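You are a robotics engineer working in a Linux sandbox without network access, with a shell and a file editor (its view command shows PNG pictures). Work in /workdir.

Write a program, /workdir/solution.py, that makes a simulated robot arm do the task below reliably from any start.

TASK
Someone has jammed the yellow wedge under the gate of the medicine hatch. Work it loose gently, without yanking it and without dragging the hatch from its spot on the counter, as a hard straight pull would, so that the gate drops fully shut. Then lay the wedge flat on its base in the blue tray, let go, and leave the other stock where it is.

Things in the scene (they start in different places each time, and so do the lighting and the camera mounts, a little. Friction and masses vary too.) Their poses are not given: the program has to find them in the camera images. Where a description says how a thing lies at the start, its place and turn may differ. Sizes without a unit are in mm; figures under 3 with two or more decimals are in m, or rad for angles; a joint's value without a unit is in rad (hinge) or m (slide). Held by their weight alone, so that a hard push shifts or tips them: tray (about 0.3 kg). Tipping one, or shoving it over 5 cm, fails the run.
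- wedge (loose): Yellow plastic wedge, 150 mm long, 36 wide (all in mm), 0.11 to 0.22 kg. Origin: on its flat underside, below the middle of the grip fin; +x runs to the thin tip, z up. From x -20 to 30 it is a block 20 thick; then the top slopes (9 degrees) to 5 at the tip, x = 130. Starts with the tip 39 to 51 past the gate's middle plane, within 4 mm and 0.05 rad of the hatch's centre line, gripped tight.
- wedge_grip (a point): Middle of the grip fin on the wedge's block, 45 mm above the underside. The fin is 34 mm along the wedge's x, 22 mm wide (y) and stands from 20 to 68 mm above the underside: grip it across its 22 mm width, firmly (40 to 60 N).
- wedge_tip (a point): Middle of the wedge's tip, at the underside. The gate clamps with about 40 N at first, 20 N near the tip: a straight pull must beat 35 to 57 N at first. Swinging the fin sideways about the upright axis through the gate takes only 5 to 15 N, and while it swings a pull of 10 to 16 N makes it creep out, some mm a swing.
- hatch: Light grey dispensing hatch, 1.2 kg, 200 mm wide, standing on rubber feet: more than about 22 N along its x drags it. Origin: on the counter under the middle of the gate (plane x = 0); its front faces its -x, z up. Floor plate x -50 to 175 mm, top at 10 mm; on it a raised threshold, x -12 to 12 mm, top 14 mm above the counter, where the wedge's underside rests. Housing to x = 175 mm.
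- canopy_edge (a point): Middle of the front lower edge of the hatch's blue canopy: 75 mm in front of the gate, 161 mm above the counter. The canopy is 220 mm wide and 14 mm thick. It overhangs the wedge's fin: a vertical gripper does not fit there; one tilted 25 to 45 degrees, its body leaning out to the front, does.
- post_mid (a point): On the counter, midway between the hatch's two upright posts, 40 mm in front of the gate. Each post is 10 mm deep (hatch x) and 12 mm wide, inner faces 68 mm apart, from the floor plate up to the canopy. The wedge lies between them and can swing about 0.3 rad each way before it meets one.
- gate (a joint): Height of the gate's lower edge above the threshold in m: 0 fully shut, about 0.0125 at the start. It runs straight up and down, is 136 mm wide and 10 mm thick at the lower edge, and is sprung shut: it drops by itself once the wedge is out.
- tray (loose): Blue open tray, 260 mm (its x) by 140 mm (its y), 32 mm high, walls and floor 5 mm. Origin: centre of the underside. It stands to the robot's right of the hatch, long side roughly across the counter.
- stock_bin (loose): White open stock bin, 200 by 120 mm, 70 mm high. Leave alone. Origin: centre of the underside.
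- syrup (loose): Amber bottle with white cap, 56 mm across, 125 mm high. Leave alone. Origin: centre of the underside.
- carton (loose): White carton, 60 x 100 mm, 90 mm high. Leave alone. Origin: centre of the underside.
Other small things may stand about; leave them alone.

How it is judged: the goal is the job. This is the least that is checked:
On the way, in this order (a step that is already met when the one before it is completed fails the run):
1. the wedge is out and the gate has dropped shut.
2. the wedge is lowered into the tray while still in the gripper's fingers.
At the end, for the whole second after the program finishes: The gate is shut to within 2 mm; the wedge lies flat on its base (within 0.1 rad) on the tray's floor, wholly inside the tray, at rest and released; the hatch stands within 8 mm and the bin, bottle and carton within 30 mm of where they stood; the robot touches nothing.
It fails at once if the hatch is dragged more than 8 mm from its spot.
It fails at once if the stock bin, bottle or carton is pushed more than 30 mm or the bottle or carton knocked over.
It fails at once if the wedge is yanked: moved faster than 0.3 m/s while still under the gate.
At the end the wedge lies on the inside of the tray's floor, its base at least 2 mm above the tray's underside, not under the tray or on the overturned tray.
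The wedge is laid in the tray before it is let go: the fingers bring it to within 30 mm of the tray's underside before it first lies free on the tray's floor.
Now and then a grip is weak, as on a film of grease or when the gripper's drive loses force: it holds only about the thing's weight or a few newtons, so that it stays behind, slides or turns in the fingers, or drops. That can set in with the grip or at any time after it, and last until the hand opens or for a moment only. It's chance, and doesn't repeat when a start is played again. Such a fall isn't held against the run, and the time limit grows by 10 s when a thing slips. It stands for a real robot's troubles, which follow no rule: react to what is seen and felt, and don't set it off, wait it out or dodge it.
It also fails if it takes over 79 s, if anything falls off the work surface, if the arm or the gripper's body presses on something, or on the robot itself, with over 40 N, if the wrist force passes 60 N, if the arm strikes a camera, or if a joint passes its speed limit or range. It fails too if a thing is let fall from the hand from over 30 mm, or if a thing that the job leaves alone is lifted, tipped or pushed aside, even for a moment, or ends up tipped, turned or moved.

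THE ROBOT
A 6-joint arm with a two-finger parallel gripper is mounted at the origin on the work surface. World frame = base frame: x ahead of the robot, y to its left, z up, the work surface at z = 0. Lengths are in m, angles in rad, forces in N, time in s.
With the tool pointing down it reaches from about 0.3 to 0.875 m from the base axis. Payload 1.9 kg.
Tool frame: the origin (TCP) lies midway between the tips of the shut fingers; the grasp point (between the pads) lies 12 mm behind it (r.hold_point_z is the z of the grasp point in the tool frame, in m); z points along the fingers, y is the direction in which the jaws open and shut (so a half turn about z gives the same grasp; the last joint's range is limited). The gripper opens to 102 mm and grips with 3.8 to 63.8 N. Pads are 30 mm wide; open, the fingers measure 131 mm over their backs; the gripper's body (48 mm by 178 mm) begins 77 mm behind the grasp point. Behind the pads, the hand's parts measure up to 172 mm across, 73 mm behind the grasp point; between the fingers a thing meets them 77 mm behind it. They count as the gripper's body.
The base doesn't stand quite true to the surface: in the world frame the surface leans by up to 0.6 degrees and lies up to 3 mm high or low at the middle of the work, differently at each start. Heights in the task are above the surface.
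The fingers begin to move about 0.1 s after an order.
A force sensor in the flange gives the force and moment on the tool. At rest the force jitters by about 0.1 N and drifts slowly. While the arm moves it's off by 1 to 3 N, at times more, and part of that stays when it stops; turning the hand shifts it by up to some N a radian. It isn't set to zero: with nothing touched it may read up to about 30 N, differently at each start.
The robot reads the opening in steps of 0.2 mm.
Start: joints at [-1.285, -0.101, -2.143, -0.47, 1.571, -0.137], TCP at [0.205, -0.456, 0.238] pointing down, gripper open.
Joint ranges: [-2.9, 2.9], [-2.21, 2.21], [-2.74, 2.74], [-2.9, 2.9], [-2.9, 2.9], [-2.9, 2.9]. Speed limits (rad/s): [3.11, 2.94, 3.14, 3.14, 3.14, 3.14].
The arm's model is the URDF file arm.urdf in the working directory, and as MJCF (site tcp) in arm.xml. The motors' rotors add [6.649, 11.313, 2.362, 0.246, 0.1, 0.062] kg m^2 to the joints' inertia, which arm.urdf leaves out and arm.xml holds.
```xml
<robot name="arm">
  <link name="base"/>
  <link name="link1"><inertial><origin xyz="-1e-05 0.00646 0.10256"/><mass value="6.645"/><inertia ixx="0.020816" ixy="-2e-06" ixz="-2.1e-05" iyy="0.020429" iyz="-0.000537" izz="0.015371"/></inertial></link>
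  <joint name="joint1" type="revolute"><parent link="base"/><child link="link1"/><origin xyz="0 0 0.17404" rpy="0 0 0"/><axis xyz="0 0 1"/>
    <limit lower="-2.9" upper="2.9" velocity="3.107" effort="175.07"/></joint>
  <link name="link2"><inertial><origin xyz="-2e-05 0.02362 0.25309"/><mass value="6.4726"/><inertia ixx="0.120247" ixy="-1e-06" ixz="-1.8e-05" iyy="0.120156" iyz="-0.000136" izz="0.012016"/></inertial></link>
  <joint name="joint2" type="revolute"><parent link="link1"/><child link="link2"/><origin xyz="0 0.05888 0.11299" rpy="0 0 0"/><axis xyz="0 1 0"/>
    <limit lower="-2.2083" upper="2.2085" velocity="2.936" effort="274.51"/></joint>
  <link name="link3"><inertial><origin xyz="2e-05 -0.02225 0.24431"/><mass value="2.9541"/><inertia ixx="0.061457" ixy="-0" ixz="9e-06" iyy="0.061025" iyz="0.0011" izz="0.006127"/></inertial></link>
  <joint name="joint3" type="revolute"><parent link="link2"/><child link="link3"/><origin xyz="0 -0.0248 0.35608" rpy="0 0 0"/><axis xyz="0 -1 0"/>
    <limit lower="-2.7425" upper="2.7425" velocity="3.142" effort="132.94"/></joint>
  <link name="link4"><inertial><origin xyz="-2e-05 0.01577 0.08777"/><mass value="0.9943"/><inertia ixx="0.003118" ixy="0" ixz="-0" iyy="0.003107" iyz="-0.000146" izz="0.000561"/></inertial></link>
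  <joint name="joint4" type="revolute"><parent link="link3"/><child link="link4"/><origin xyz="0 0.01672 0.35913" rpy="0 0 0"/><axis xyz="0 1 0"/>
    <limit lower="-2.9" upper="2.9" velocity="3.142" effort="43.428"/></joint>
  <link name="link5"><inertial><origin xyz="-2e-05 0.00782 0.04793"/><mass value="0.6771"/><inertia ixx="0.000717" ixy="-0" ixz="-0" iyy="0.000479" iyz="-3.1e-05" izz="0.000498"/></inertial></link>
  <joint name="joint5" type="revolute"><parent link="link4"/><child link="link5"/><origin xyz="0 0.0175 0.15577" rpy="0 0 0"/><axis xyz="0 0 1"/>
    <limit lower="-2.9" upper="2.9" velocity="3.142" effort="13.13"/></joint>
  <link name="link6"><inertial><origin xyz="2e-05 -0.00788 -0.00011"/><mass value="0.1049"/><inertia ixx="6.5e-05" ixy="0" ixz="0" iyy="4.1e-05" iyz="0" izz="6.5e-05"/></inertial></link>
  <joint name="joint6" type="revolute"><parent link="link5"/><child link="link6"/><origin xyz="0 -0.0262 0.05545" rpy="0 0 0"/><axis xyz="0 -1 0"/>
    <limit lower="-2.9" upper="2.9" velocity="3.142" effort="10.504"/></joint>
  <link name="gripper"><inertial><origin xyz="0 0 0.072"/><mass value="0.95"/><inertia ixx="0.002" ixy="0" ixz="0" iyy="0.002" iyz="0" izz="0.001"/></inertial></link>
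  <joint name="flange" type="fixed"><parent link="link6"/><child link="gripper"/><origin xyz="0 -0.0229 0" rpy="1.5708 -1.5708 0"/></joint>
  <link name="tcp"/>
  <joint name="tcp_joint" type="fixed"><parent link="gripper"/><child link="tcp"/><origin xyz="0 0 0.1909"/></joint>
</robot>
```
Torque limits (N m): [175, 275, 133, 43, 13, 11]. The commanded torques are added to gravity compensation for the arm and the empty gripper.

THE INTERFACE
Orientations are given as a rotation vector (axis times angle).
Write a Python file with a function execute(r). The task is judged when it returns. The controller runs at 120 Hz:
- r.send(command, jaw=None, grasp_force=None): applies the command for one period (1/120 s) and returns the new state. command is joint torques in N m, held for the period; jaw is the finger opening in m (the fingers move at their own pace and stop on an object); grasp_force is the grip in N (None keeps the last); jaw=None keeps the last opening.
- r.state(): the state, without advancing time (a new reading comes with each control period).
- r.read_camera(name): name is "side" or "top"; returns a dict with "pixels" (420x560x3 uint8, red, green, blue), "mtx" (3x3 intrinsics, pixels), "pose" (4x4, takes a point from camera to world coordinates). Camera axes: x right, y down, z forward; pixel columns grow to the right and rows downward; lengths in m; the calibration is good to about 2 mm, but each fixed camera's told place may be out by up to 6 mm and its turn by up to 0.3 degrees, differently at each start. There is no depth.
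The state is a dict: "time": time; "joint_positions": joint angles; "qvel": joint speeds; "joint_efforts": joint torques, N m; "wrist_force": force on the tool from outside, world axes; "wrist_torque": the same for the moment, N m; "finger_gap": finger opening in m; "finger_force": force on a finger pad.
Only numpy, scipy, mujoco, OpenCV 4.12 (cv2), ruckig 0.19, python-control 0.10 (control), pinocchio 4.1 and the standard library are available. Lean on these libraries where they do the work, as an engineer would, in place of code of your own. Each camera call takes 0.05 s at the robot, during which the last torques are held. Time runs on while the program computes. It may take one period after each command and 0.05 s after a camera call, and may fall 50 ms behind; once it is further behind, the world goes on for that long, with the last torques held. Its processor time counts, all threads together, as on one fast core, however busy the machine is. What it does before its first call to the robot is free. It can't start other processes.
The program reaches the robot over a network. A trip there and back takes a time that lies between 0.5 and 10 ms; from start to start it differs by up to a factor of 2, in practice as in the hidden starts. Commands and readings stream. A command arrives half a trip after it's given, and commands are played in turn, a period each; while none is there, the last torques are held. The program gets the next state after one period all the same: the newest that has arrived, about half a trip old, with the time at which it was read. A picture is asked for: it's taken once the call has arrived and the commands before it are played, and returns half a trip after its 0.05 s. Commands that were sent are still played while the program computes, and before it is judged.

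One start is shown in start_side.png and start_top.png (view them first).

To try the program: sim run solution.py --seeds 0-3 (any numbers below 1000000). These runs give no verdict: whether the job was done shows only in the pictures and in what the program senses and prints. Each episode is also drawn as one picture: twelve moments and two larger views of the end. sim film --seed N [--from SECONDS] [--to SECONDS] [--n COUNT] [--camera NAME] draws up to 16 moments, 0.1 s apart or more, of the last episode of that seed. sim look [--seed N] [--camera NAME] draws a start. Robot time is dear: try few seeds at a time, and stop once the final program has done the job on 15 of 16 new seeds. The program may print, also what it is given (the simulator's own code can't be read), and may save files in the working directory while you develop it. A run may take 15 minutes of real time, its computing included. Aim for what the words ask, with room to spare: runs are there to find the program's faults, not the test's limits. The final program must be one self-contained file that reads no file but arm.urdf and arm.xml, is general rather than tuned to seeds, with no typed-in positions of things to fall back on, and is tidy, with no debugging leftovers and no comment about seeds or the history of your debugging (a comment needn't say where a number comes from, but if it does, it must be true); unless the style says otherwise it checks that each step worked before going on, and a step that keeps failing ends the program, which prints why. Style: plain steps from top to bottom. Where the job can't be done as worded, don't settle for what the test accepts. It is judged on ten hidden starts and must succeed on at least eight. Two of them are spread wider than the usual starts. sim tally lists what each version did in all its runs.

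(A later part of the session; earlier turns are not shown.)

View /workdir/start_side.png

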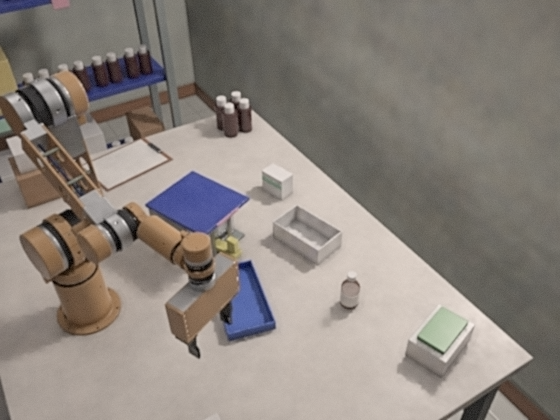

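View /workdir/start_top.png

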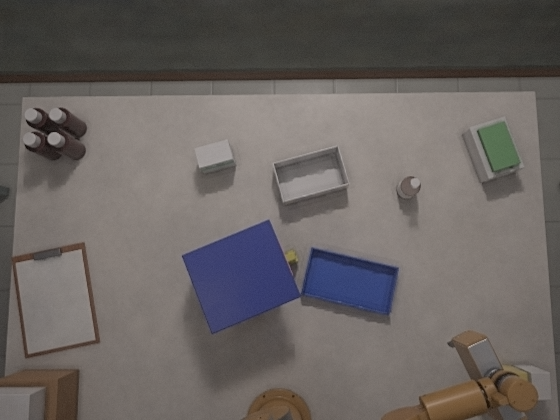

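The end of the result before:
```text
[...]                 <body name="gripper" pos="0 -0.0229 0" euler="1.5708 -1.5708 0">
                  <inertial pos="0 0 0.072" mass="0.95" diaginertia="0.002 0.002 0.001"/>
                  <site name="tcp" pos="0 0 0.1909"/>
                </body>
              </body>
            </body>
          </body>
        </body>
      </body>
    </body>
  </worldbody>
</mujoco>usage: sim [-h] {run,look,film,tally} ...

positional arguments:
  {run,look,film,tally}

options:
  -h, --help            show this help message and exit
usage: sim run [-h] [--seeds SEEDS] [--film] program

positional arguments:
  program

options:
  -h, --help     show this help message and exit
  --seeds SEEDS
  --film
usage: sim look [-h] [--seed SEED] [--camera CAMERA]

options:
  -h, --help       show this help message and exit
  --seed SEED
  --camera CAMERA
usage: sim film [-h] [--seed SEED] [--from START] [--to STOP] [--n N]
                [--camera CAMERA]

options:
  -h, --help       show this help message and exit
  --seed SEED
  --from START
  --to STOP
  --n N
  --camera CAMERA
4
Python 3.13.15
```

```bash
cd /workdir; for s in 0 1 2 3 4 5; do sim look --seed $s; done; ls pics
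```

```text
picture: /workdir/pics/look_1.png
picture: /workdir/pics/look_2.png
picture: /workdir/pics/look_3.png
picture: /workdir/pics/look_4.png
picture: /workdir/pics/look_5.png
picture: /workdir/pics/look_6.png
look_1.png
look_2.png
look_3.png
look_4.png
look_5.png
look_6.png
```

View /workdir/pics/look_1.png

```bash
cd /workdir; python -c "
import cv2
for i in range(1,7): print(cv2.imread(f'pics/look_{i}.png').shape)"; sim tally
```

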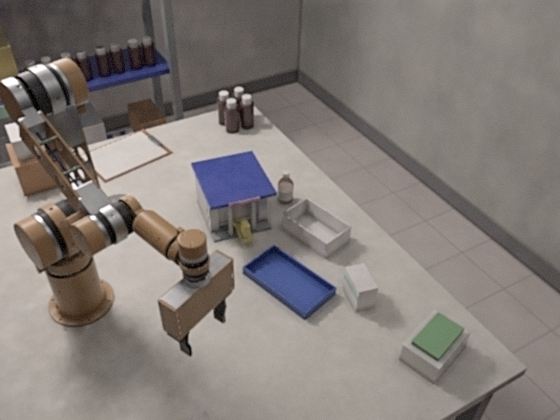

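```text
(420, 560, 3)
(420, 560, 3)
(420, 560, 3)
(420, 560, 3)
(420, 560, 3)
(420, 560, 3)
no runs yet
```

```bash
cd /workdir; for s in 0 1 2 3 4 5; do sim look --seed $s --camera top; done; python -c "
import cv2,numpy as np
a=[cv2.imread(f'pics/look_{i}.png') for i in range(1,13)]
cv2.imwrite('m1.png',np.vstack([np.hstack(a[:3]),np.hstack(a[3:6])]))
cv2.imwrite('m2.png',np.vstack([np.hstack(a[6:9]),np.hstack(a[9:12])]))"
```

View /workdir/m1.png

View /workdir/m2.png

```text
picture: /workdir/pics/look_7.png
picture: /workdir/pics/look_8.png
picture: /workdir/pics/look_9.png
picture: /workdir/pics/look_10.png
picture: /workdir/pics/look_11.png
picture: /workdir/pics/look_12.png
```

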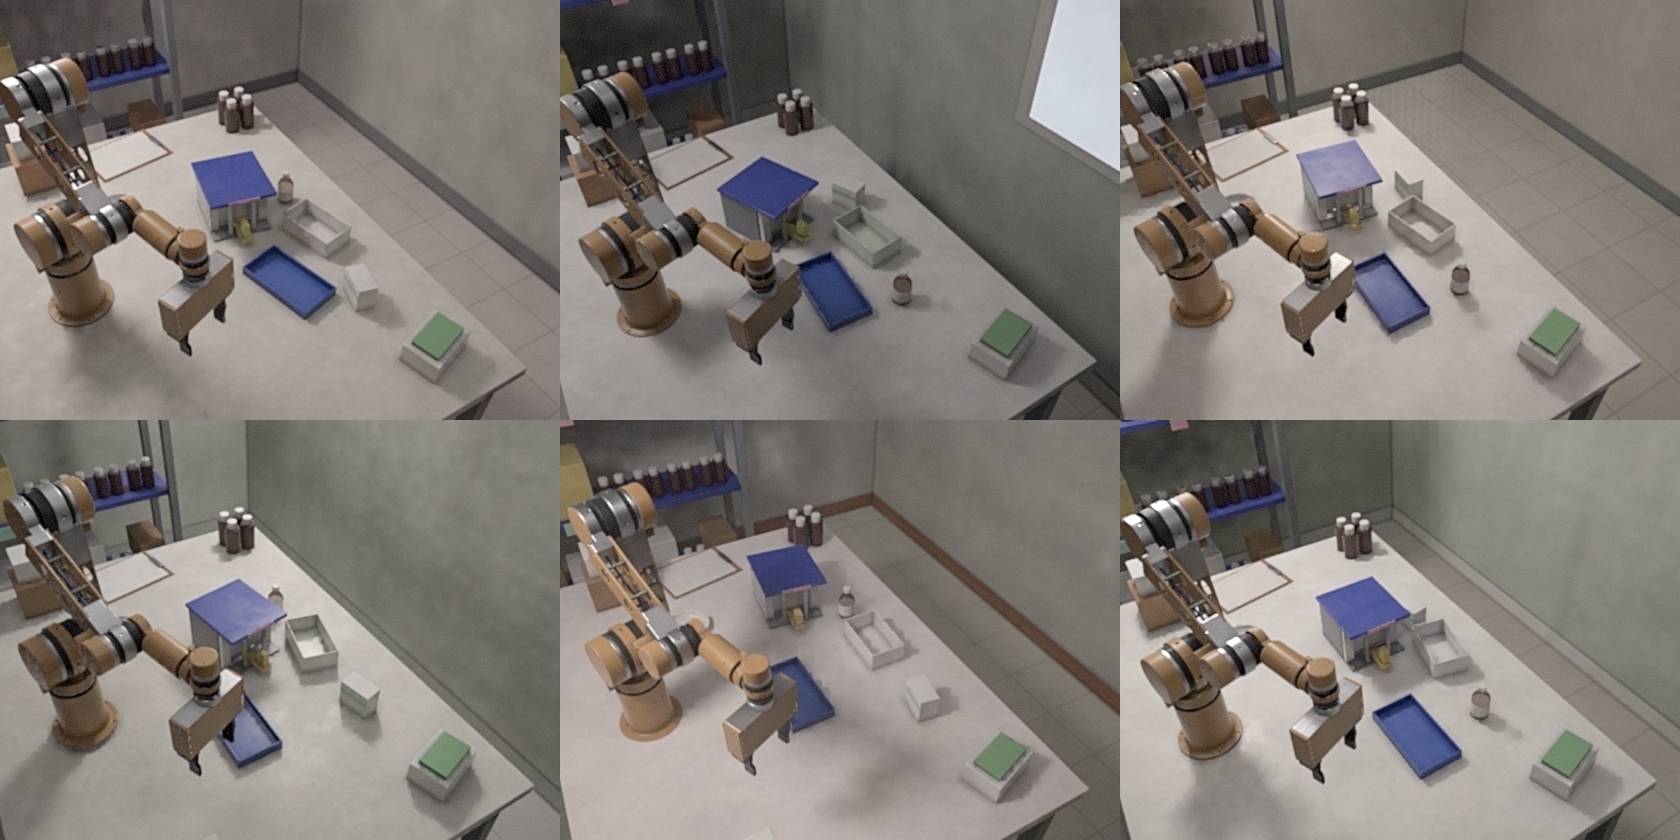

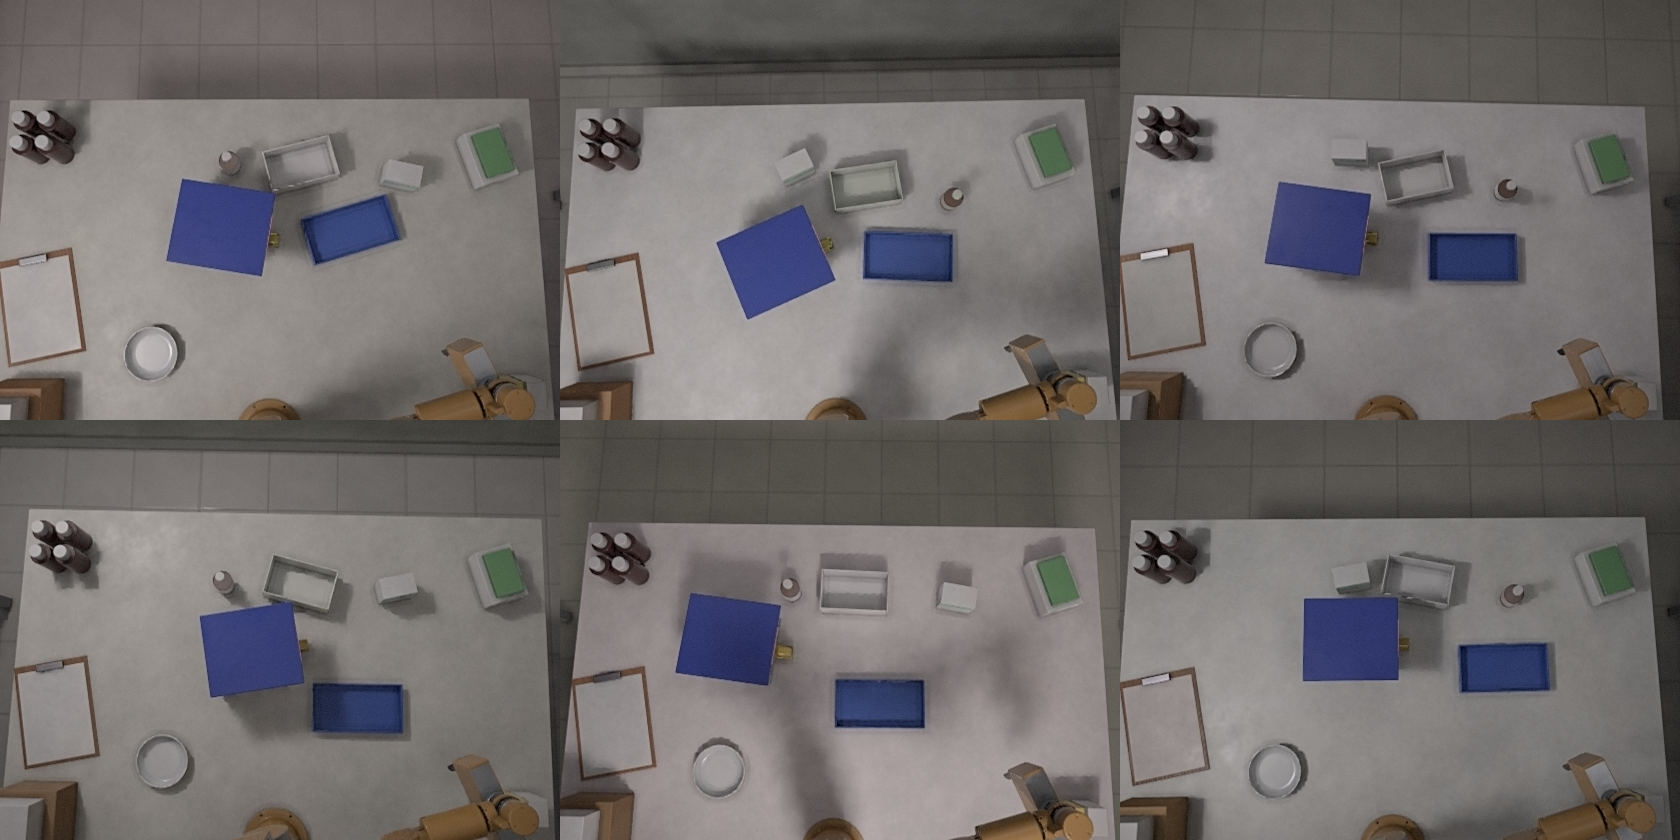

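```bash
cd /workdir; mkdir -p data; cat > grab.py <<'E'
import numpy as np, pickle, hashlib
def execute(r):
    d={'state':r.state()}
    for n in ('top','side'):
        d[n]=[r.read_camera(n) for _ in range(2)]
    d['state2']=r.state()
    h=hashlib.md5(d['top'][0]['pose'].tobytes()).hexdigest()[:6]
    pickle.dump(d,open(f'data/g_{h}.pkl','wb'))
    print(h)
    np.set_printoptions(precision=4,suppress=True)
    if h[0] in '0123456789abcdef': print(d['top'][0]['pose'][:3,3],d['side'][0]['pose'][:3,3],d['top'][0]['mtx'][0],d['side'][0]['mtx'][0], d['state2']['time'])
E
time sim run grab.py --seeds 0-11; ls data; python -c "
import pickle,glob
d=pickle.load(open(glob.glob('data/g_*')[0],'rb'));print(d['state'],d['state2'],d['top'][0]['pose'],d['side'][0]['pose'],d['top'][0].keys())"
```

```text
seed 0: ran (1.54 s)
  peaks (forces smoothed over 0.04 s; joint_speed as a share of its limit): {'wrist_N': 0.02, 'joint_speed': 0.0}
  printed:
    7e24e5
    [ 0.4259 -0.0561  1.4202] [-0.0428 -1.2041  1.2681] [481.1192   0.     287.2982] [555.9049   0.     273.4543] 0.2417
seed 1: ran (1.52 s)
  peaks (forces smoothed over 0.04 s; joint_speed as a share of its limit): {'wrist_N': 0.02, 'joint_speed': 0.0}
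  printed:
    97197c
    [ 0.4201 -0.0369  1.4401] [-0.0328 -1.182   1.292 ] [481.1192   0.     287.2982] [555.9049   0.     273.4543] 0.225
seed 2: ran (1.53 s)
  peaks (forces smoothed over 0.04 s; joint_speed as a share of its limit): {'wrist_N': 0.02, 'joint_speed': 0.0}
  printed:
    a72a1c
    [ 0.4171 -0.0307  1.4431] [-0.0495 -1.1878  1.2982] [481.1192   0.     287.2982] [555.9049   0.     273.4543] 0.2333
seed 3: ran (1.53 s)
  peaks (forces smoothed over 0.04 s; joint_speed as a share of its limit): {'wrist_N': 0.02, 'joint_speed': 0.0}
  printed:
    0dd4e4
    [ 0.4183 -0.0417  1.4407] [-0.0761 -1.1768  1.2601] [481.1192   0.     287.2982] [555.9049   0.     273.4543] 0.2333
seed 4: ran (1.54 s)
  peaks (forces smoothed over 0.04 s; joint_speed as a share of its limit): {'wrist_N': 0.02, 'joint_speed': 0.0}
  printed:
    f1dc4a
    [ 0.4177 -0.0482  1.4461] [-0.0202 -1.2075  1.3095] [481.1192   0.     287.2982] [555.9049   0.     273.4543] 0.2417
seed 5: ran (1.54 s)
  peaks (forces smoothed over 0.04 s; joint_speed as a share of its limit): {'wrist_N': 0.03, 'joint_speed': 0.0}
  printed:
    285120
    [ 0.4184 -0.0381  1.4289] [-0.0602 -1.197   1.281 ] [481.1192   0.     287.2982] [555.9049   0.     273.4543] 0.2417
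seed 6: ran (1.54 s)
  peaks (forces smoothed over 0.04 s; joint_speed as a share of its limit): {'wrist_N': 0.03, 'joint_speed': 0.0}
  printed:
    8a38bb
    [ 0.4555 -0.0543  1.4356] [-0.0337 -1.1987  1.29  ] [481.1192   0.     287.2982] [555.9049   0.     273.4543] 0.2417
seed 7: ran (1.53 s)
  peaks (forces smoothed over 0.04 s; joint_speed as a share of its limit): {'wrist_N': 0.02, 'joint_speed': 0.0}
  printed:
    ea5b5d
    [ 0.3983 -0.0586  1.423 ] [-0.0675 -1.2117  1.281 ] [481.1192   0.     287.2982] [555.9049   0.     273.4543] 0.2333
seed 8: ran (1.53 s)
  peaks (forces smoothed over 0.04 s; joint_speed as a share of its limit): {'wrist_N': 0.03, 'joint_speed': 0.0}
  printed:
    a4a274
    [ 0.4451 -0.028   1.4348] [-0.0239 -1.1943  1.3133] [481.1192   0.     287.2982] [555.9049   0.     273.4543] 0.2333
seed 9: ran (1.52 s)
  peaks (forces smoothed over 0.04 s; joint_speed as a share of its limit): {'wrist_N': 0.02, 'joint_speed': 0.0}
  printed:
    028a6b
    [ 0.4283 -0.0332  1.4438] [-0.0212 -1.1758  1.302 ] [481.1192   0.     287.2982] [555.9049   0.     273.4543] 0.225
seed 10: ran (1.53 s)
  peaks (forces smoothed over 0.04 s; joint_speed as a share of its limit): {'wrist_N': 0.03, 'joint_speed': 0.0}
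  printed:
    935660
    [ 0.4548 -0.0529  1.4515] [-0.0171 -1.1831  1.3122] [481.1192   0.     287.2982] [555.9049   0.     273.4543] 0.2333
seed 11: ran (1.53 s)
  peaks (forces smoothed over 0.04 s; joint_speed as a share of its limit): {'wrist_N': 0.03, 'joint_speed': 0.0}
  printed:
    9138c7
    [ 0.4095 -0.0411  1.4457] [-0.0414 -1.1948  1.3129] [481.1192   0.     287.2982] [555.9049   0.     273.4543] 0.2333
12 run
g_028a6b.pkl
g_0dd4e4.pkl
g_285120.pkl
g_7e24e5.pkl
g_8a38bb.pkl
g_9138c7.pkl
g_935660.pkl
g_97197c.pkl
g_a4a274.pkl
g_a72a1c.pkl
g_ea5b5d.pkl
g_f1dc4a.pkl
{'time': 0.0, 'joint_positions': array([-1.28499214, -0.10088741, -2.14339621, -0.46977396,  1.57081036,
       -0.13700279]), 'qvel': array([-0.00017124,  0.0004143 , -0.00048041, -0.00072084, -0.00074635,
        0.00033146]), 'joint_efforts': array([ 1.03546722e-01, -1.56790787e+01,  1.92704969e+01, -4.49964793e+00,
       -6.58238149e-05, -3.60760652e-03]), 'wrist_force': array([-5.99445025, -0.71938296, -1.68791219]), 'wrist_torque': array([-0.03056803,  0.16322365,  0.05243495]), 'finger_force': 0.0, 'finger_gap': 0.101916} {'time': 0.2417, 'joint_positions': array([-1.28497941, -0.10088593, -2.14342288, -0.4698119 ,  1.57078906,
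       -0.13702543]), 'qvel': array([-2.48208268e-04,  1.18761287e-05, -3.32154284e-04, -1.51541861e-03,
       -4.85273343e-04,  9.45521093e-04]), 'joint_efforts': array([ 9.46356632e-02, -1.56419413e+01,  1.92630121e+01, -4.39497262e+00,
        1.28037189e-02, -1.34074855e-02]), 'wrist_force': array([-6.06598716, -0.60970225, -1.68233746]), 'wrist_torque': array([-0.03078325,  0.16284997,  0.03488207]), 'finger_force': 0.0, 'finger_gap': 0.101916} [[ 0.01184077 -0.98896579  0.14767008  0.41772515]
 [-0.99987899 -0.01022013  0.01172872 -0.04821246]
 [-0.01009009 -0.14779109 -0.98896713  1.44614536]
 [ 0.          0.          0.          1.        ]] [[ 0.88245381 -0.31890935  0.34579198 -0.02018564]
 [-0.47037444 -0.59071354  0.65559545 -1.20751652]
 [-0.00481152 -0.74118441 -0.67128423  1.30945125]
 [ 0.          0.          0.          1.        ]] dict_keys(['pixels', 'mtx', 'pose'])

real	0m11.192s
user	0m0.033s
sys	0m0.004s
```

```bash
cd /workdir; i=0; for h in 7e24e5 97197c a72a1c 0dd4e4 f1dc4a 285120 8a38bb ea5b5d a4a274 028a6b 935660 9138c7; do mv data/g_$h.pkl data/s$i.pkl; i=$((i+1)); done
cat > zoom.py <<'E'
import pickle,cv2,numpy as np
rows=[]
for cam in ('top','side'):
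  t=[]
  for i in (0,1,3,4,7,8):
    d=pickle.load(open(f'data/s{i}.pkl','rb'))
    im=np.mean([f['pixels'] for f in d[cam]],0).astype(np.uint8)
    hsv=cv2.cvtColor(im,cv2.COLOR_RGB2HSV)
    m=((hsv[...,0]>20)&(hsv[...,0]<35)&(hsv[...,1]>110)).astype(np.uint8);m[:150]=0;m[300:]=0;m[:,:190]=0;m[:,400:]=0
    y,x=[int(np.median(v)) for v in np.nonzero(m)]
    t.append(cv2.resize(im[y-45:y+25,x-35:x+35,::-1],None,fx=8,fy=8,interpolation=cv2.INTER_CUBIC))
  cv2.imwrite(f'z_{cam}.png',np.vstack([np.hstack(t[:3]),np.hstack(t[3:])]))
E
python zoom.py
```

View /workdir/z_side.png

View /workdir/z_top.png

```text
numpy/_core/fromnumeric.py:3860: RuntimeWarning: Mean of empty slice.
  return _methods._mean(a, axis=axis, dtype=dtype,
numpy/_core/_methods.py:144: RuntimeWarning: invalid value encountered in scalar divide
  ret = ret.dtype.type(ret / rcount)
Traceback (most recent call last):
  File "/workdir/zoom.py", line 10, in <module>
    y,x=[int(np.median(v)) for v in np.nonzero(m)]
         ~~~^^^^^^^^^^^^^^
ValueError: cannot convert float NaN to integer
```

```text
The path /workdir/z_side.png does not exist. Please provide a valid path.
```

```text
The path /workdir/z_top.png does not exist. Please provide a valid path.
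```

```bash
cd /workdir; cat > zoom.py <<'E'
import pickle,cv2,numpy as np
rows=[]
for cam in ('top','side'):
  t=[]
  for i in (0,1,3,4,7,8):
    d=pickle.load(open(f'data/s{i}.pkl','rb'))
    im=np.mean([f['pixels'] for f in d[cam]],0).astype(np.uint8)
    hsv=cv2.cvtColor(im,cv2.COLOR_RGB2HSV)
    m=((hsv[...,0]>20)&(hsv[...,0]<35)&(hsv[...,1]>80)).astype(np.uint8);m[:150]=0;m[300:]=0;m[:,:190]=0;m[:,400:]=0
    print(cam,i,m.sum(),np.median(hsv[m>0],0))
    y,x=[int(np.median(v)) for v in np.nonzero(m)] if m.any() else (240,280)
    t.append(cv2.resize(im[y-45:y+25,x-35:x+35,::-1],None,fx=8,fy=8,interpolation=cv2.INTER_CUBIC))
  cv2.imwrite(f'z_{cam}.png',np.vstack([np.hstack(t[:3]),np.hstack(t[3:])]))
E
python zoom.py
```

View /workdir/z_side.png

View /workdir/z_top.png

```text
top 0 95 [ 23. 109.  86.]
top 1 96 [ 24.  109.5  95. ]
top 3 0 [nan nan nan]
top 4 121 [ 21. 121. 121.]
top 7 91 [ 22. 131.  79.]
top 8 167 [ 25. 112. 135.]
side 0 271 [ 23.  98. 107.]
side 1 317 [ 25. 101.  79.]
side 3 0 [nan nan nan]
side 4 0 [nan nan nan]
side 7 255 [23. 95. 99.]
side 8 253 [ 23.  93. 152.]
numpy/_core/fromnumeric.py:3860: RuntimeWarning: Mean of empty slice.
  return _methods._mean(a, axis=axis, dtype=dtype,
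numpy/_core/_methods.py:136: RuntimeWarning: invalid value encountered in divide
  ret = um.true_divide(
```

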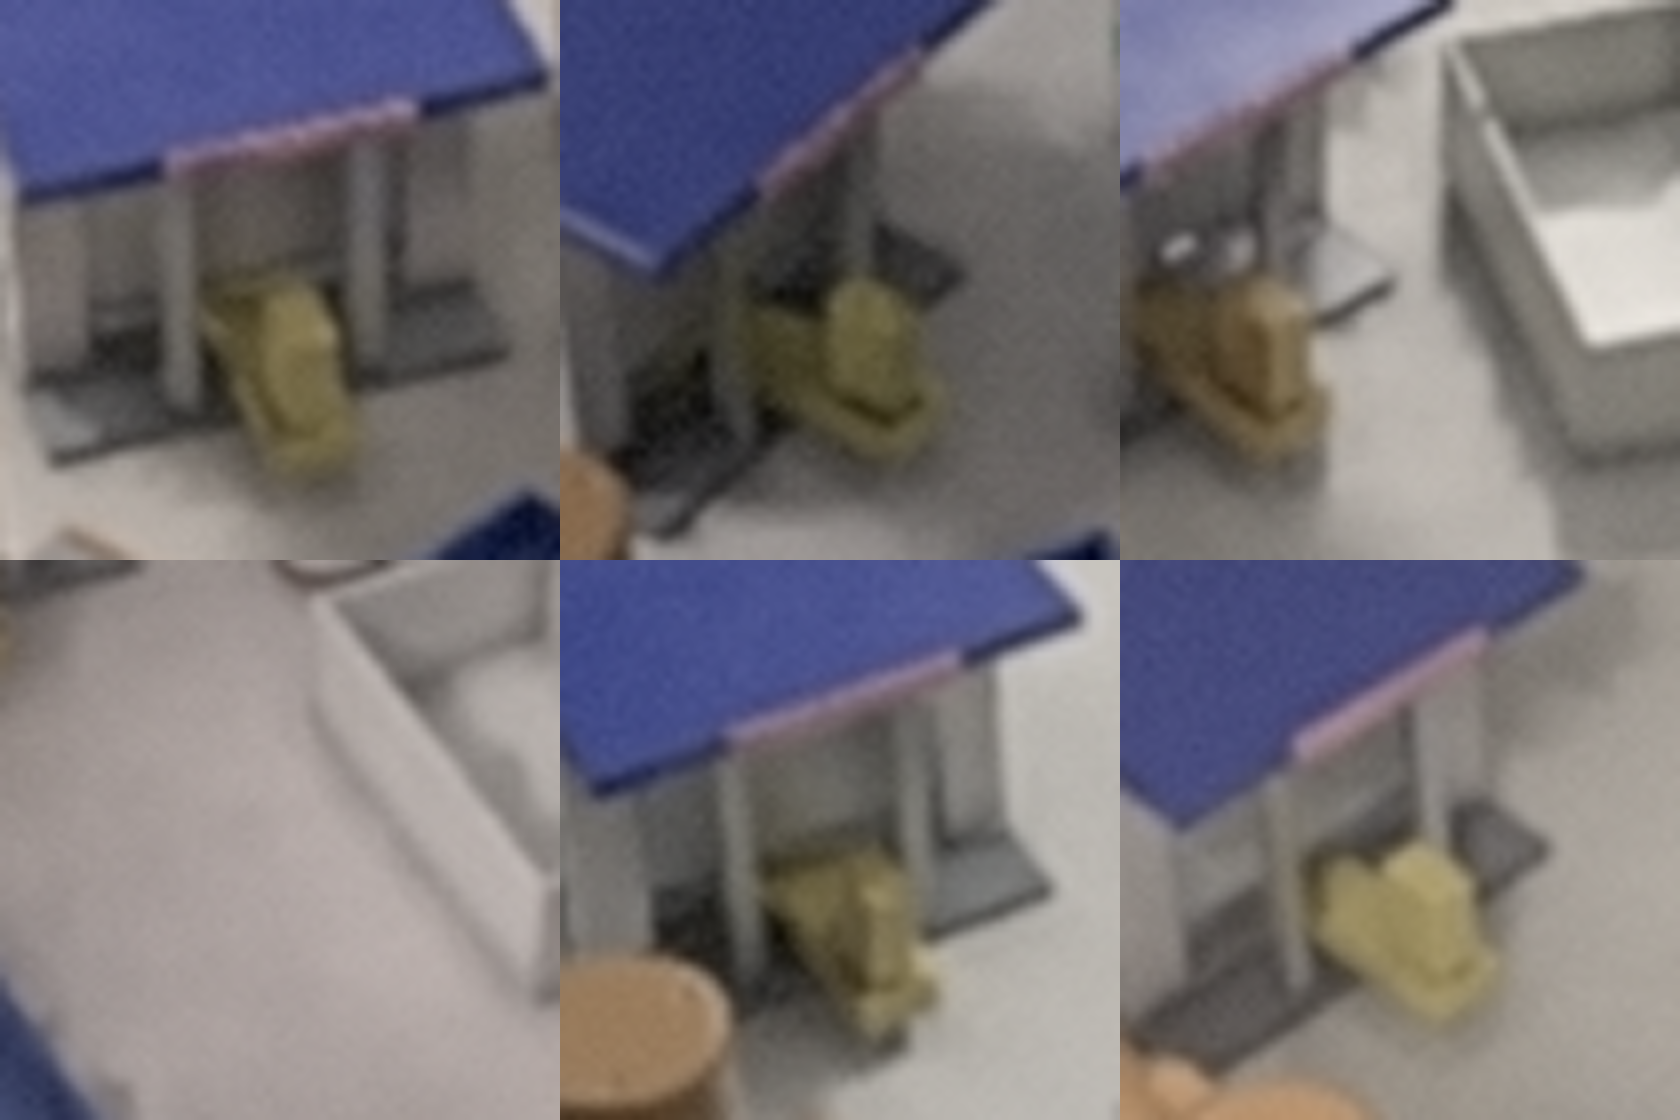

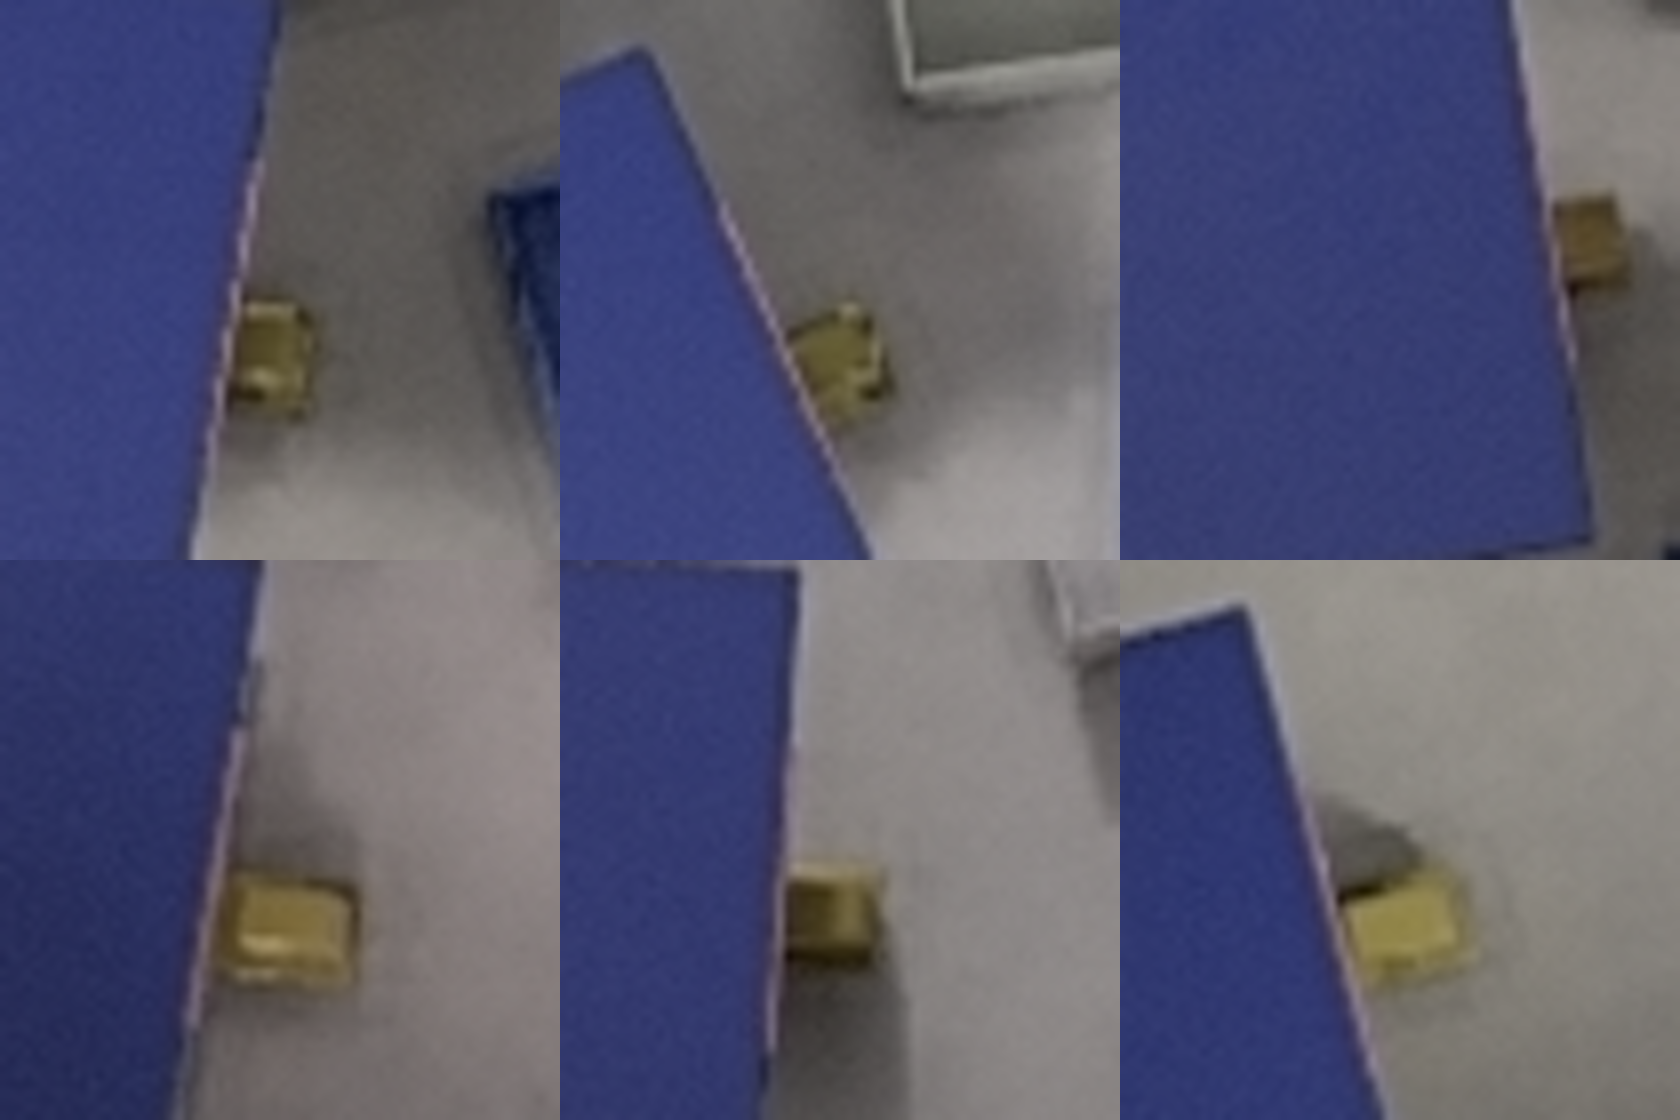

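```bash
cd /workdir; cat > col.py <<'E'
import pickle,cv2,numpy as np
for cam in ('top','side'):
  t=[];u=[]
  for i in range(12):
    d=pickle.load(open(f'data/s{i}.pkl','rb'))
    im=np.mean([f['pixels'] for f in d[cam]],0).astype(np.float32)
    w=np.median(im[150:400,150:400].reshape(-1,3),0); im=im/w*w.mean()
    R,G,B=im.transpose(2,0,1)
    s=R+G+B+20
    blue=(B-(R+G)/2)/s*3
    yel=(np.minimum(G-B,3*(G-B)-2.5*(R-G)))/s*3
    t.append(np.dstack([blue*255,yel*400,yel*400]).clip(0,255).astype(np.uint8)[110:390,130:430])
  cv2.imwrite(f'z_{cam}.png',cv2.resize(np.vstack([np.hstack(t[k:k+4]) for k in (0,4,8)]),None,fx=1.5,fy=1.5))
E
python col.py
```

View /workdir/z_side.png

View /workdir/z_top.png

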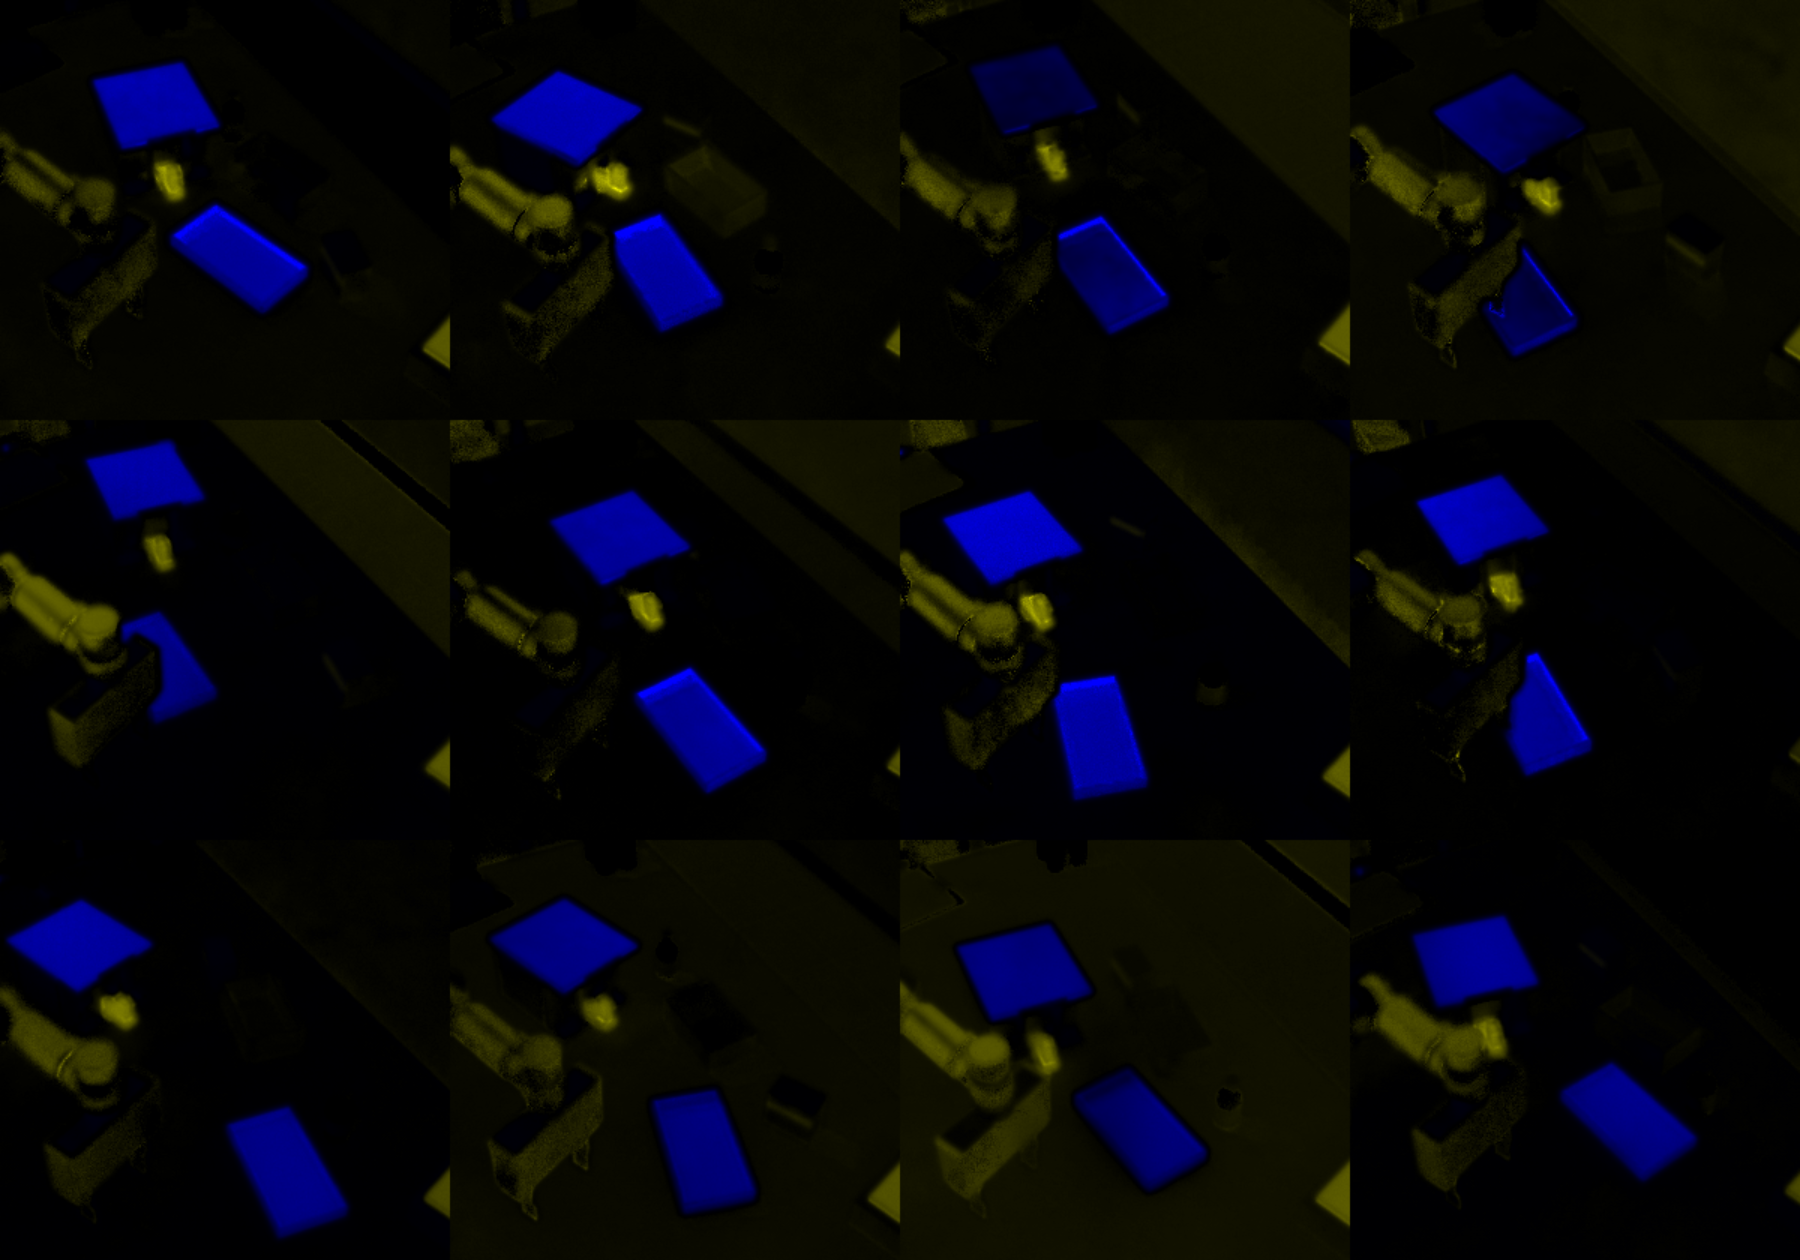

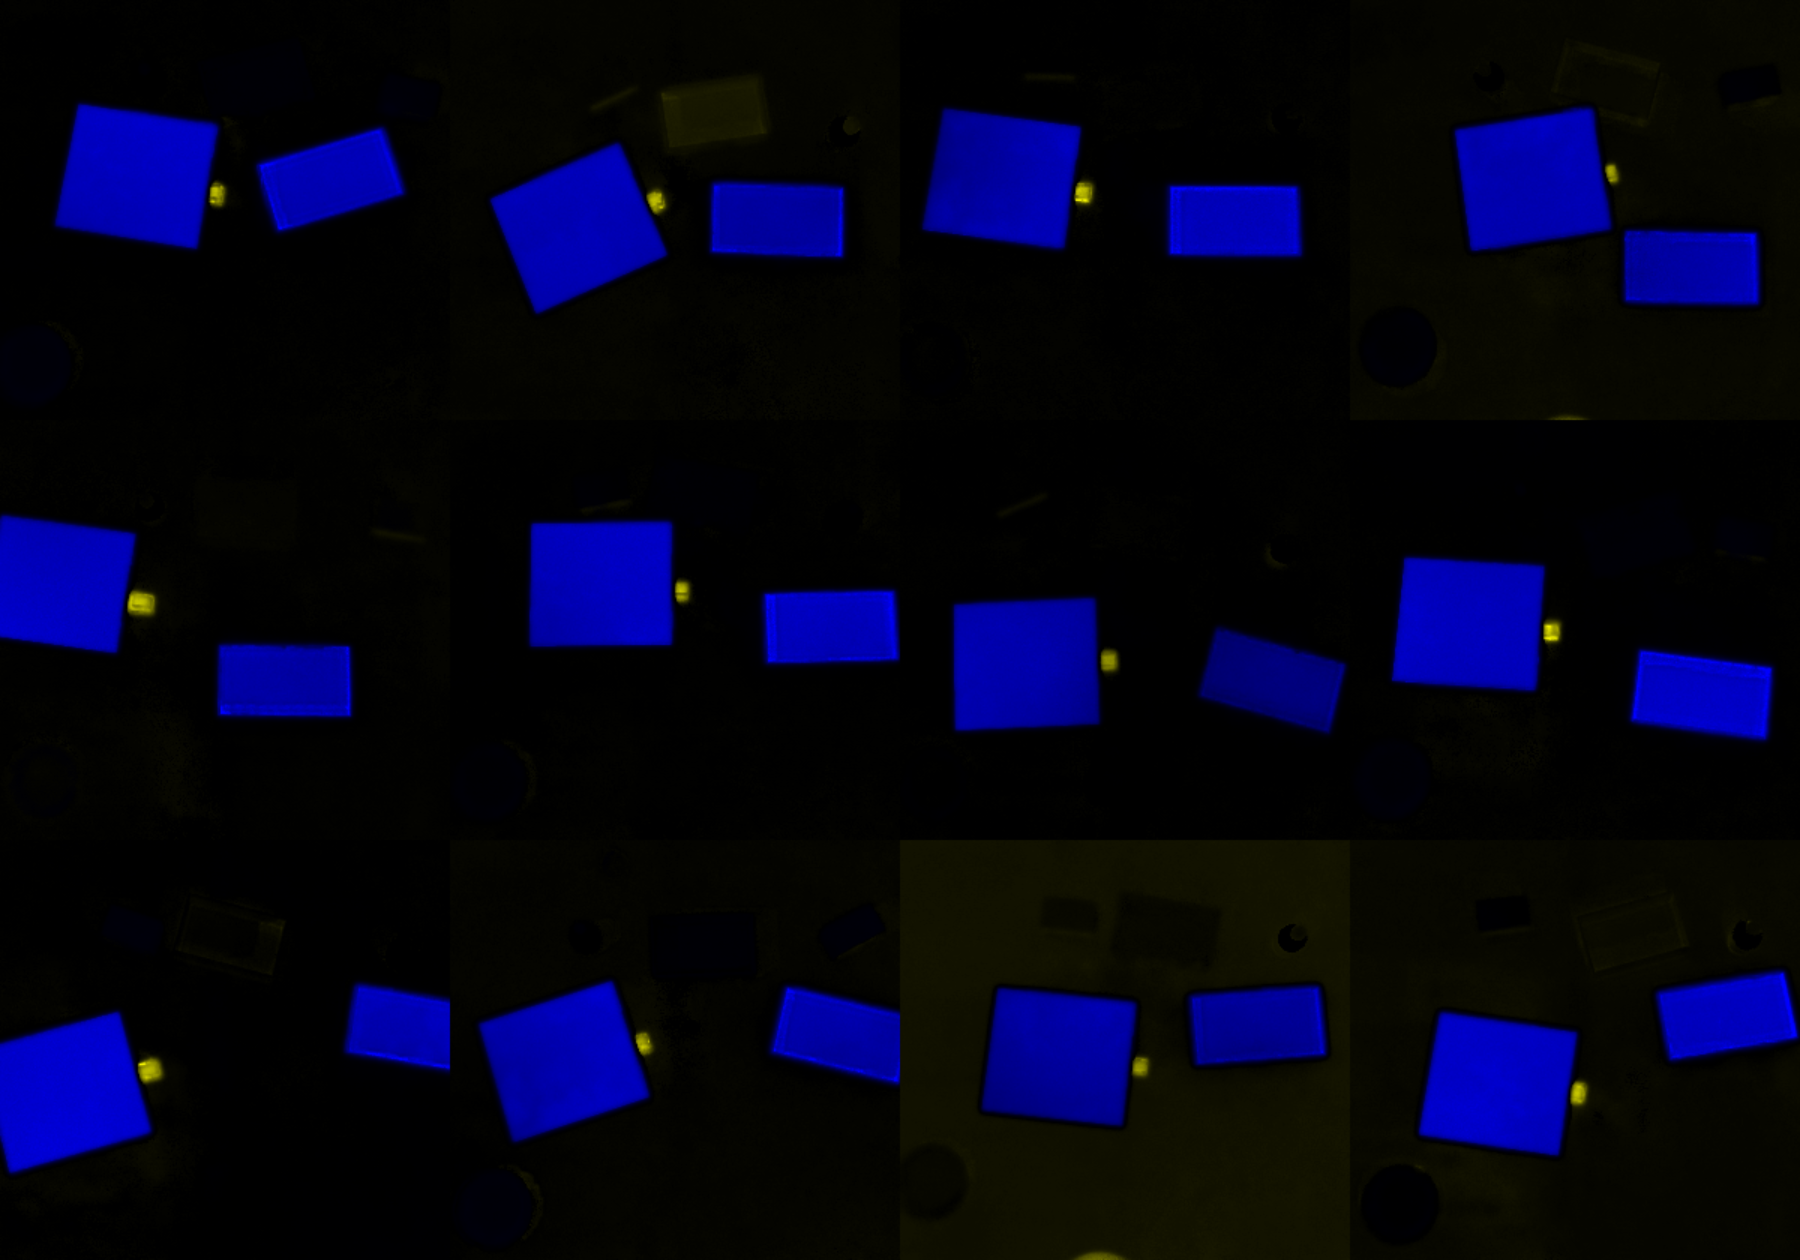

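```bash
cd /workdir; cat > per.py <<'E'
import itertools
import cv2
import numpy as np
from scipy.optimize import least_squares
from scipy.spatial.transform import Rotation

cv2.setNumThreads(1)

def box(x, y, z):
    return np.array(list(itertools.product(x, y, z))) / 1000

CANOPY = [box((-75, 175), (-110, 110), (161, 175))]
TRAY = [box((-130, 130), (-70, 70), (0, 32))]
WEDGE = [np.vstack([box((-20, 30), (-18, 18), (0, 20)), box((130,), (-18, 18), (0, 5))]),
         box((-17, 17), (-11, 11), (20, 68))]

def pose(position=(0, 0, 0), yaw=0.0, pitch=0.0, roll=0.0):
    T = np.eye(4)
    cy, sy, cp, sp, cr, sr = np.cos(yaw), np.sin(yaw), np.cos(pitch), np.sin(pitch), np.cos(roll), np.sin(roll)
    T[:3, :3] = [[cy * cp, cy * sp * sr - sy * cr, cy * sp * cr + sy * sr],
                 [sy * cp, sy * sp * sr + cy * cr, sy * sp * cr - cy * sr],
                 [-sp, cp * sr, cp * cr]]
    T[:3, 3] = position
    return T

def apply(T, points):
    return np.asarray(points) @ T[:3, :3].T + T[:3, 3]

class View:
    def __init__(self, frames):
        self.mtx = frames[0]["mtx"]
        self.pose = np.array(frames[0]["pose"])
        rgb = np.mean([f["pixels"] for f in frames], axis=0, dtype=np.float32)
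        corners = self.project(box((200, 850), (-550, 550), (0, 200))).astype(np.int32)
        self.area = cv2.fillConvexPoly(np.zeros(rgb.shape[:2], np.uint8), cv2.convexHull(corners), 1) > 0
        grey = np.median(rgb[self.area][::7], axis=0)
        self.rgb = rgb * (grey.mean() / grey)

    def project(self, points):
        p = (points - self.pose[:3, 3]) @ self.pose[:3, :3] @ self.mtx.T
        return p[:, :2] / p[:, 2:]

    def on_plane(self, pixels, z):
        rays = np.c_[pixels, np.ones(len(pixels))] @ np.linalg.inv(self.mtx).T @ self.pose[:3, :3].T
        return self.pose[:3, 3] + rays * (z - self.pose[2, 3]) / rays[:, 2:]

    def mask(self, colour):
        red, green, blue = cv2.split(self.rgb)
        level = (red + green + blue) / 3 + 7
        if colour == "blue":
            chroma = blue - (red + green) / 2
            right_hue = chroma > 0.12 * level
        else:
            chroma = green - blue
            right_hue = (chroma > 0.12 * level) & (red - green < 0.8 * chroma) & (green - red < 0.35 * chroma)
        return (right_hue & self.area & (chroma > 0.45 * cv2.dilate(chroma, np.ones((5, 5))))).astype(np.uint8)

def outline(mask):
    contours, _ = cv2.findContours(cv2.resize(mask * 255, None, fx=3, fy=3) // 128, cv2.RETR_EXTERNAL, cv2.CHAIN_APPROX_NONE)
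    pts=np.vstack(contours)[:,0]
    return (pts[::max(1,len(pts)//150)] - 1) / 3

def outside(view, parts, T, pixels):
    distances = []
    for part in parts:
        hull = cv2.convexHull(view.project(apply(T, part)).astype(np.float32), returnPoints=False)[:, 0]
        corners = view.project(apply(T, part))[hull]
        edges = np.roll(corners, -1, axis=0) - corners
        normals = edges[:, ::-1] * (1, -1) / np.hypot(*edges.T)[:, None]
        distances.append((pixels @ normals.T - (corners * normals).sum(1)).max(1))
    return np.min(distances, axis=0)
E
cat > t1.py <<'E'
from per import *
import pickle,time
np.set_printoptions(precision=4,suppress=True,linewidth=200)
for i in range(12):
    d=pickle.load(open(f'data/s{i}.pkl','rb'))
    top,side=View(d['top']),View(d['side'])
    m=top.mask('blue')
    n,lab,st,c=cv2.connectedComponentsWithStats(m)
    o=np.argsort(-st[1:,4])+1
    res=[]
    px=outline((lab==o[0]).astype(np.uint8))
    w=top.on_plane(px,.175); (cx,cy),(a,b),ang=cv2.minAreaRect(w[:,:2].astype(np.float32))
    yaw=np.radians(ang)+(0 if a>b else np.pi/2); yaw%=np.pi
    x0=[cx-.05*np.cos(yaw),cy-.05*np.sin(yaw),yaw,0,0]
    def f(x,v,px): return outside(v,[box((-75,175+x[3]),(-110-x[4],110+x[4]),(161,175))],pose((x[0],x[1],0),x[2]),px)
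    s=least_squares(f,x0,args=(top,px),loss='cauchy',f_scale=.5,x_scale=[1,1,10,1000,1000])
    m2=side.mask('blue'); n,lab2,st2,c2=cv2.connectedComponentsWithStats(m2)
    u=side.project(np.array([[cx,cy,.175]]))[0].astype(int)
    px2=outline((lab2==lab2[u[1],u[0]]).astype(np.uint8))
    s2=least_squares(f,x0,args=(side,px2),loss='cauchy',f_scale=.5,x_scale=[1,1,10,1000,1000])
    px=outline((lab==o[1]).astype(np.uint8))
    w=top.on_plane(px,.03); (cx,cy),(a,b),ang=cv2.minAreaRect(w[:,:2].astype(np.float32))
    yaw=np.radians(ang)+(0 if a>b else np.pi/2); yaw%=np.pi
    H=pose((*s.x[:2],0),s.x[2]); Tr=pose((cx,cy,0),yaw)
    print(i,s.x,(s2.x[:3]-s.x[:3])*1000,s2.x[3:],np.median(abs(s.fun)).round(2),'tray',np.array([cx,cy,yaw,a,b]),'near',apply(np.linalg.inv(H)@Tr,box((130,),(-70,70),(0,)))[:,:2].ravel())
E
python t1.py
```

```text
0 [0.5569 0.0724 1.4047 1.458  1.3039] [-6.9837  7.3224  2.3793] [-5.5467 -1.0938] 0.21 tray [ 0.5702 -0.232   1.85    0.1474  0.2683] near [-0.1504 -0.0706 -0.2107  0.0557]
1 [ 0.4919  0.1109  1.9694 -0.3816  0.041 ] [  0.532  -10.4177  -4.9636] [-10.8762  -3.5565] 0.17 tray [ 0.4843 -0.2082  1.5178  0.2687  0.1498] near [-0.2047  0.0111 -0.1436  0.1371]
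2 [0.5521 0.1375 1.4537 0.3153 0.8585] [ 0.9854 15.8326  0.5596] [-12.2245  -2.8331] 0.21 tray [ 0.4971 -0.2442  1.5853  0.1454  0.2688] near [-0.2475 -0.0424 -0.2659  0.0964]
3 [0.5436 0.0181 1.7511 1.3207 0.8845] [-4.2739  3.1467  1.3168] [-15.7265  -3.5082] 0.24 tray [ 0.3833 -0.2334  1.5753  0.1479  0.2663] near [-0.1029  0.1112 -0.0784  0.249 ]
4 [ 0.5751  0.2377  1.4422 -1.5738  0.548 ] [-1.5737  6.9022  9.2639] [-1.7494  0.0085] 0.21 tray [ 0.4158 -0.1274  1.5832  0.1458  0.2668] near [-0.244   0.0601 -0.2637  0.1987]
5 [0.576  0.0521 1.5686 0.8536 0.5876] [ 1.9954 12.8499  4.9792] [-4.9363 -1.5557] 0.22 tray [ 0.5027 -0.3258  1.5817  0.1471  0.2685] near [-0.2471  0.0041 -0.249   0.1441]
6 [0.4504 0.085  1.625  2.0202 1.4102] [ 8.7695 19.1629  0.3183] [-5.8494 -0.3315] 0.25 tray [ 0.4215 -0.3188  1.3033  0.2684  0.1481] near [-0.3005 -0.0567 -0.2562  0.0761]
7 [0.5025 0.122  1.537  0.5856 0.8972] [-1.7199 20.3295 -1.8219] [-11.4303  -2.117 ] 0.26 tray [ 0.3935 -0.2522  1.467   0.2674  0.1476] near [-0.2528  0.0174 -0.243   0.157 ]
8 [0.4387 0.1867 1.8696 0.1386 0.6798] [-4.7408 -6.5213 -4.8202] [-4.968 -1.544] 0.2 tray [ 0.5552 -0.4131  1.4173  0.2697  0.1482] near [-0.5212 -0.0546 -0.46    0.0713]
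9 [ 0.5115  0.1292  1.8632 -0.3029  0.2753] [-16.5632  12.1029   8.2961] [-10.0856  -3.7585] 0.2 tray [ 0.5403 -0.346   1.3032  0.2694  0.1483] near [-0.3904 -0.019  -0.316   0.0997]
10 [0.4632 0.0277 1.4844 2.5824 1.2611] [-0.1818 23.6713  2.2627] [-7.3986 -1.5795] 0.24 tray [ 0.5385 -0.294   1.6725  0.149   0.2699] near [-0.1732 -0.1472 -0.1994 -0.0097]
11 [0.4297 0.0753 1.4168 0.3645 0.316 ] [7.82   8.3199 5.5923] [-3.1038  0.2603] 0.21 tray [ 0.5696 -0.3065  1.7376  0.1485  0.2681] near [-0.2104 -0.2222 -0.2546 -0.0894]
```

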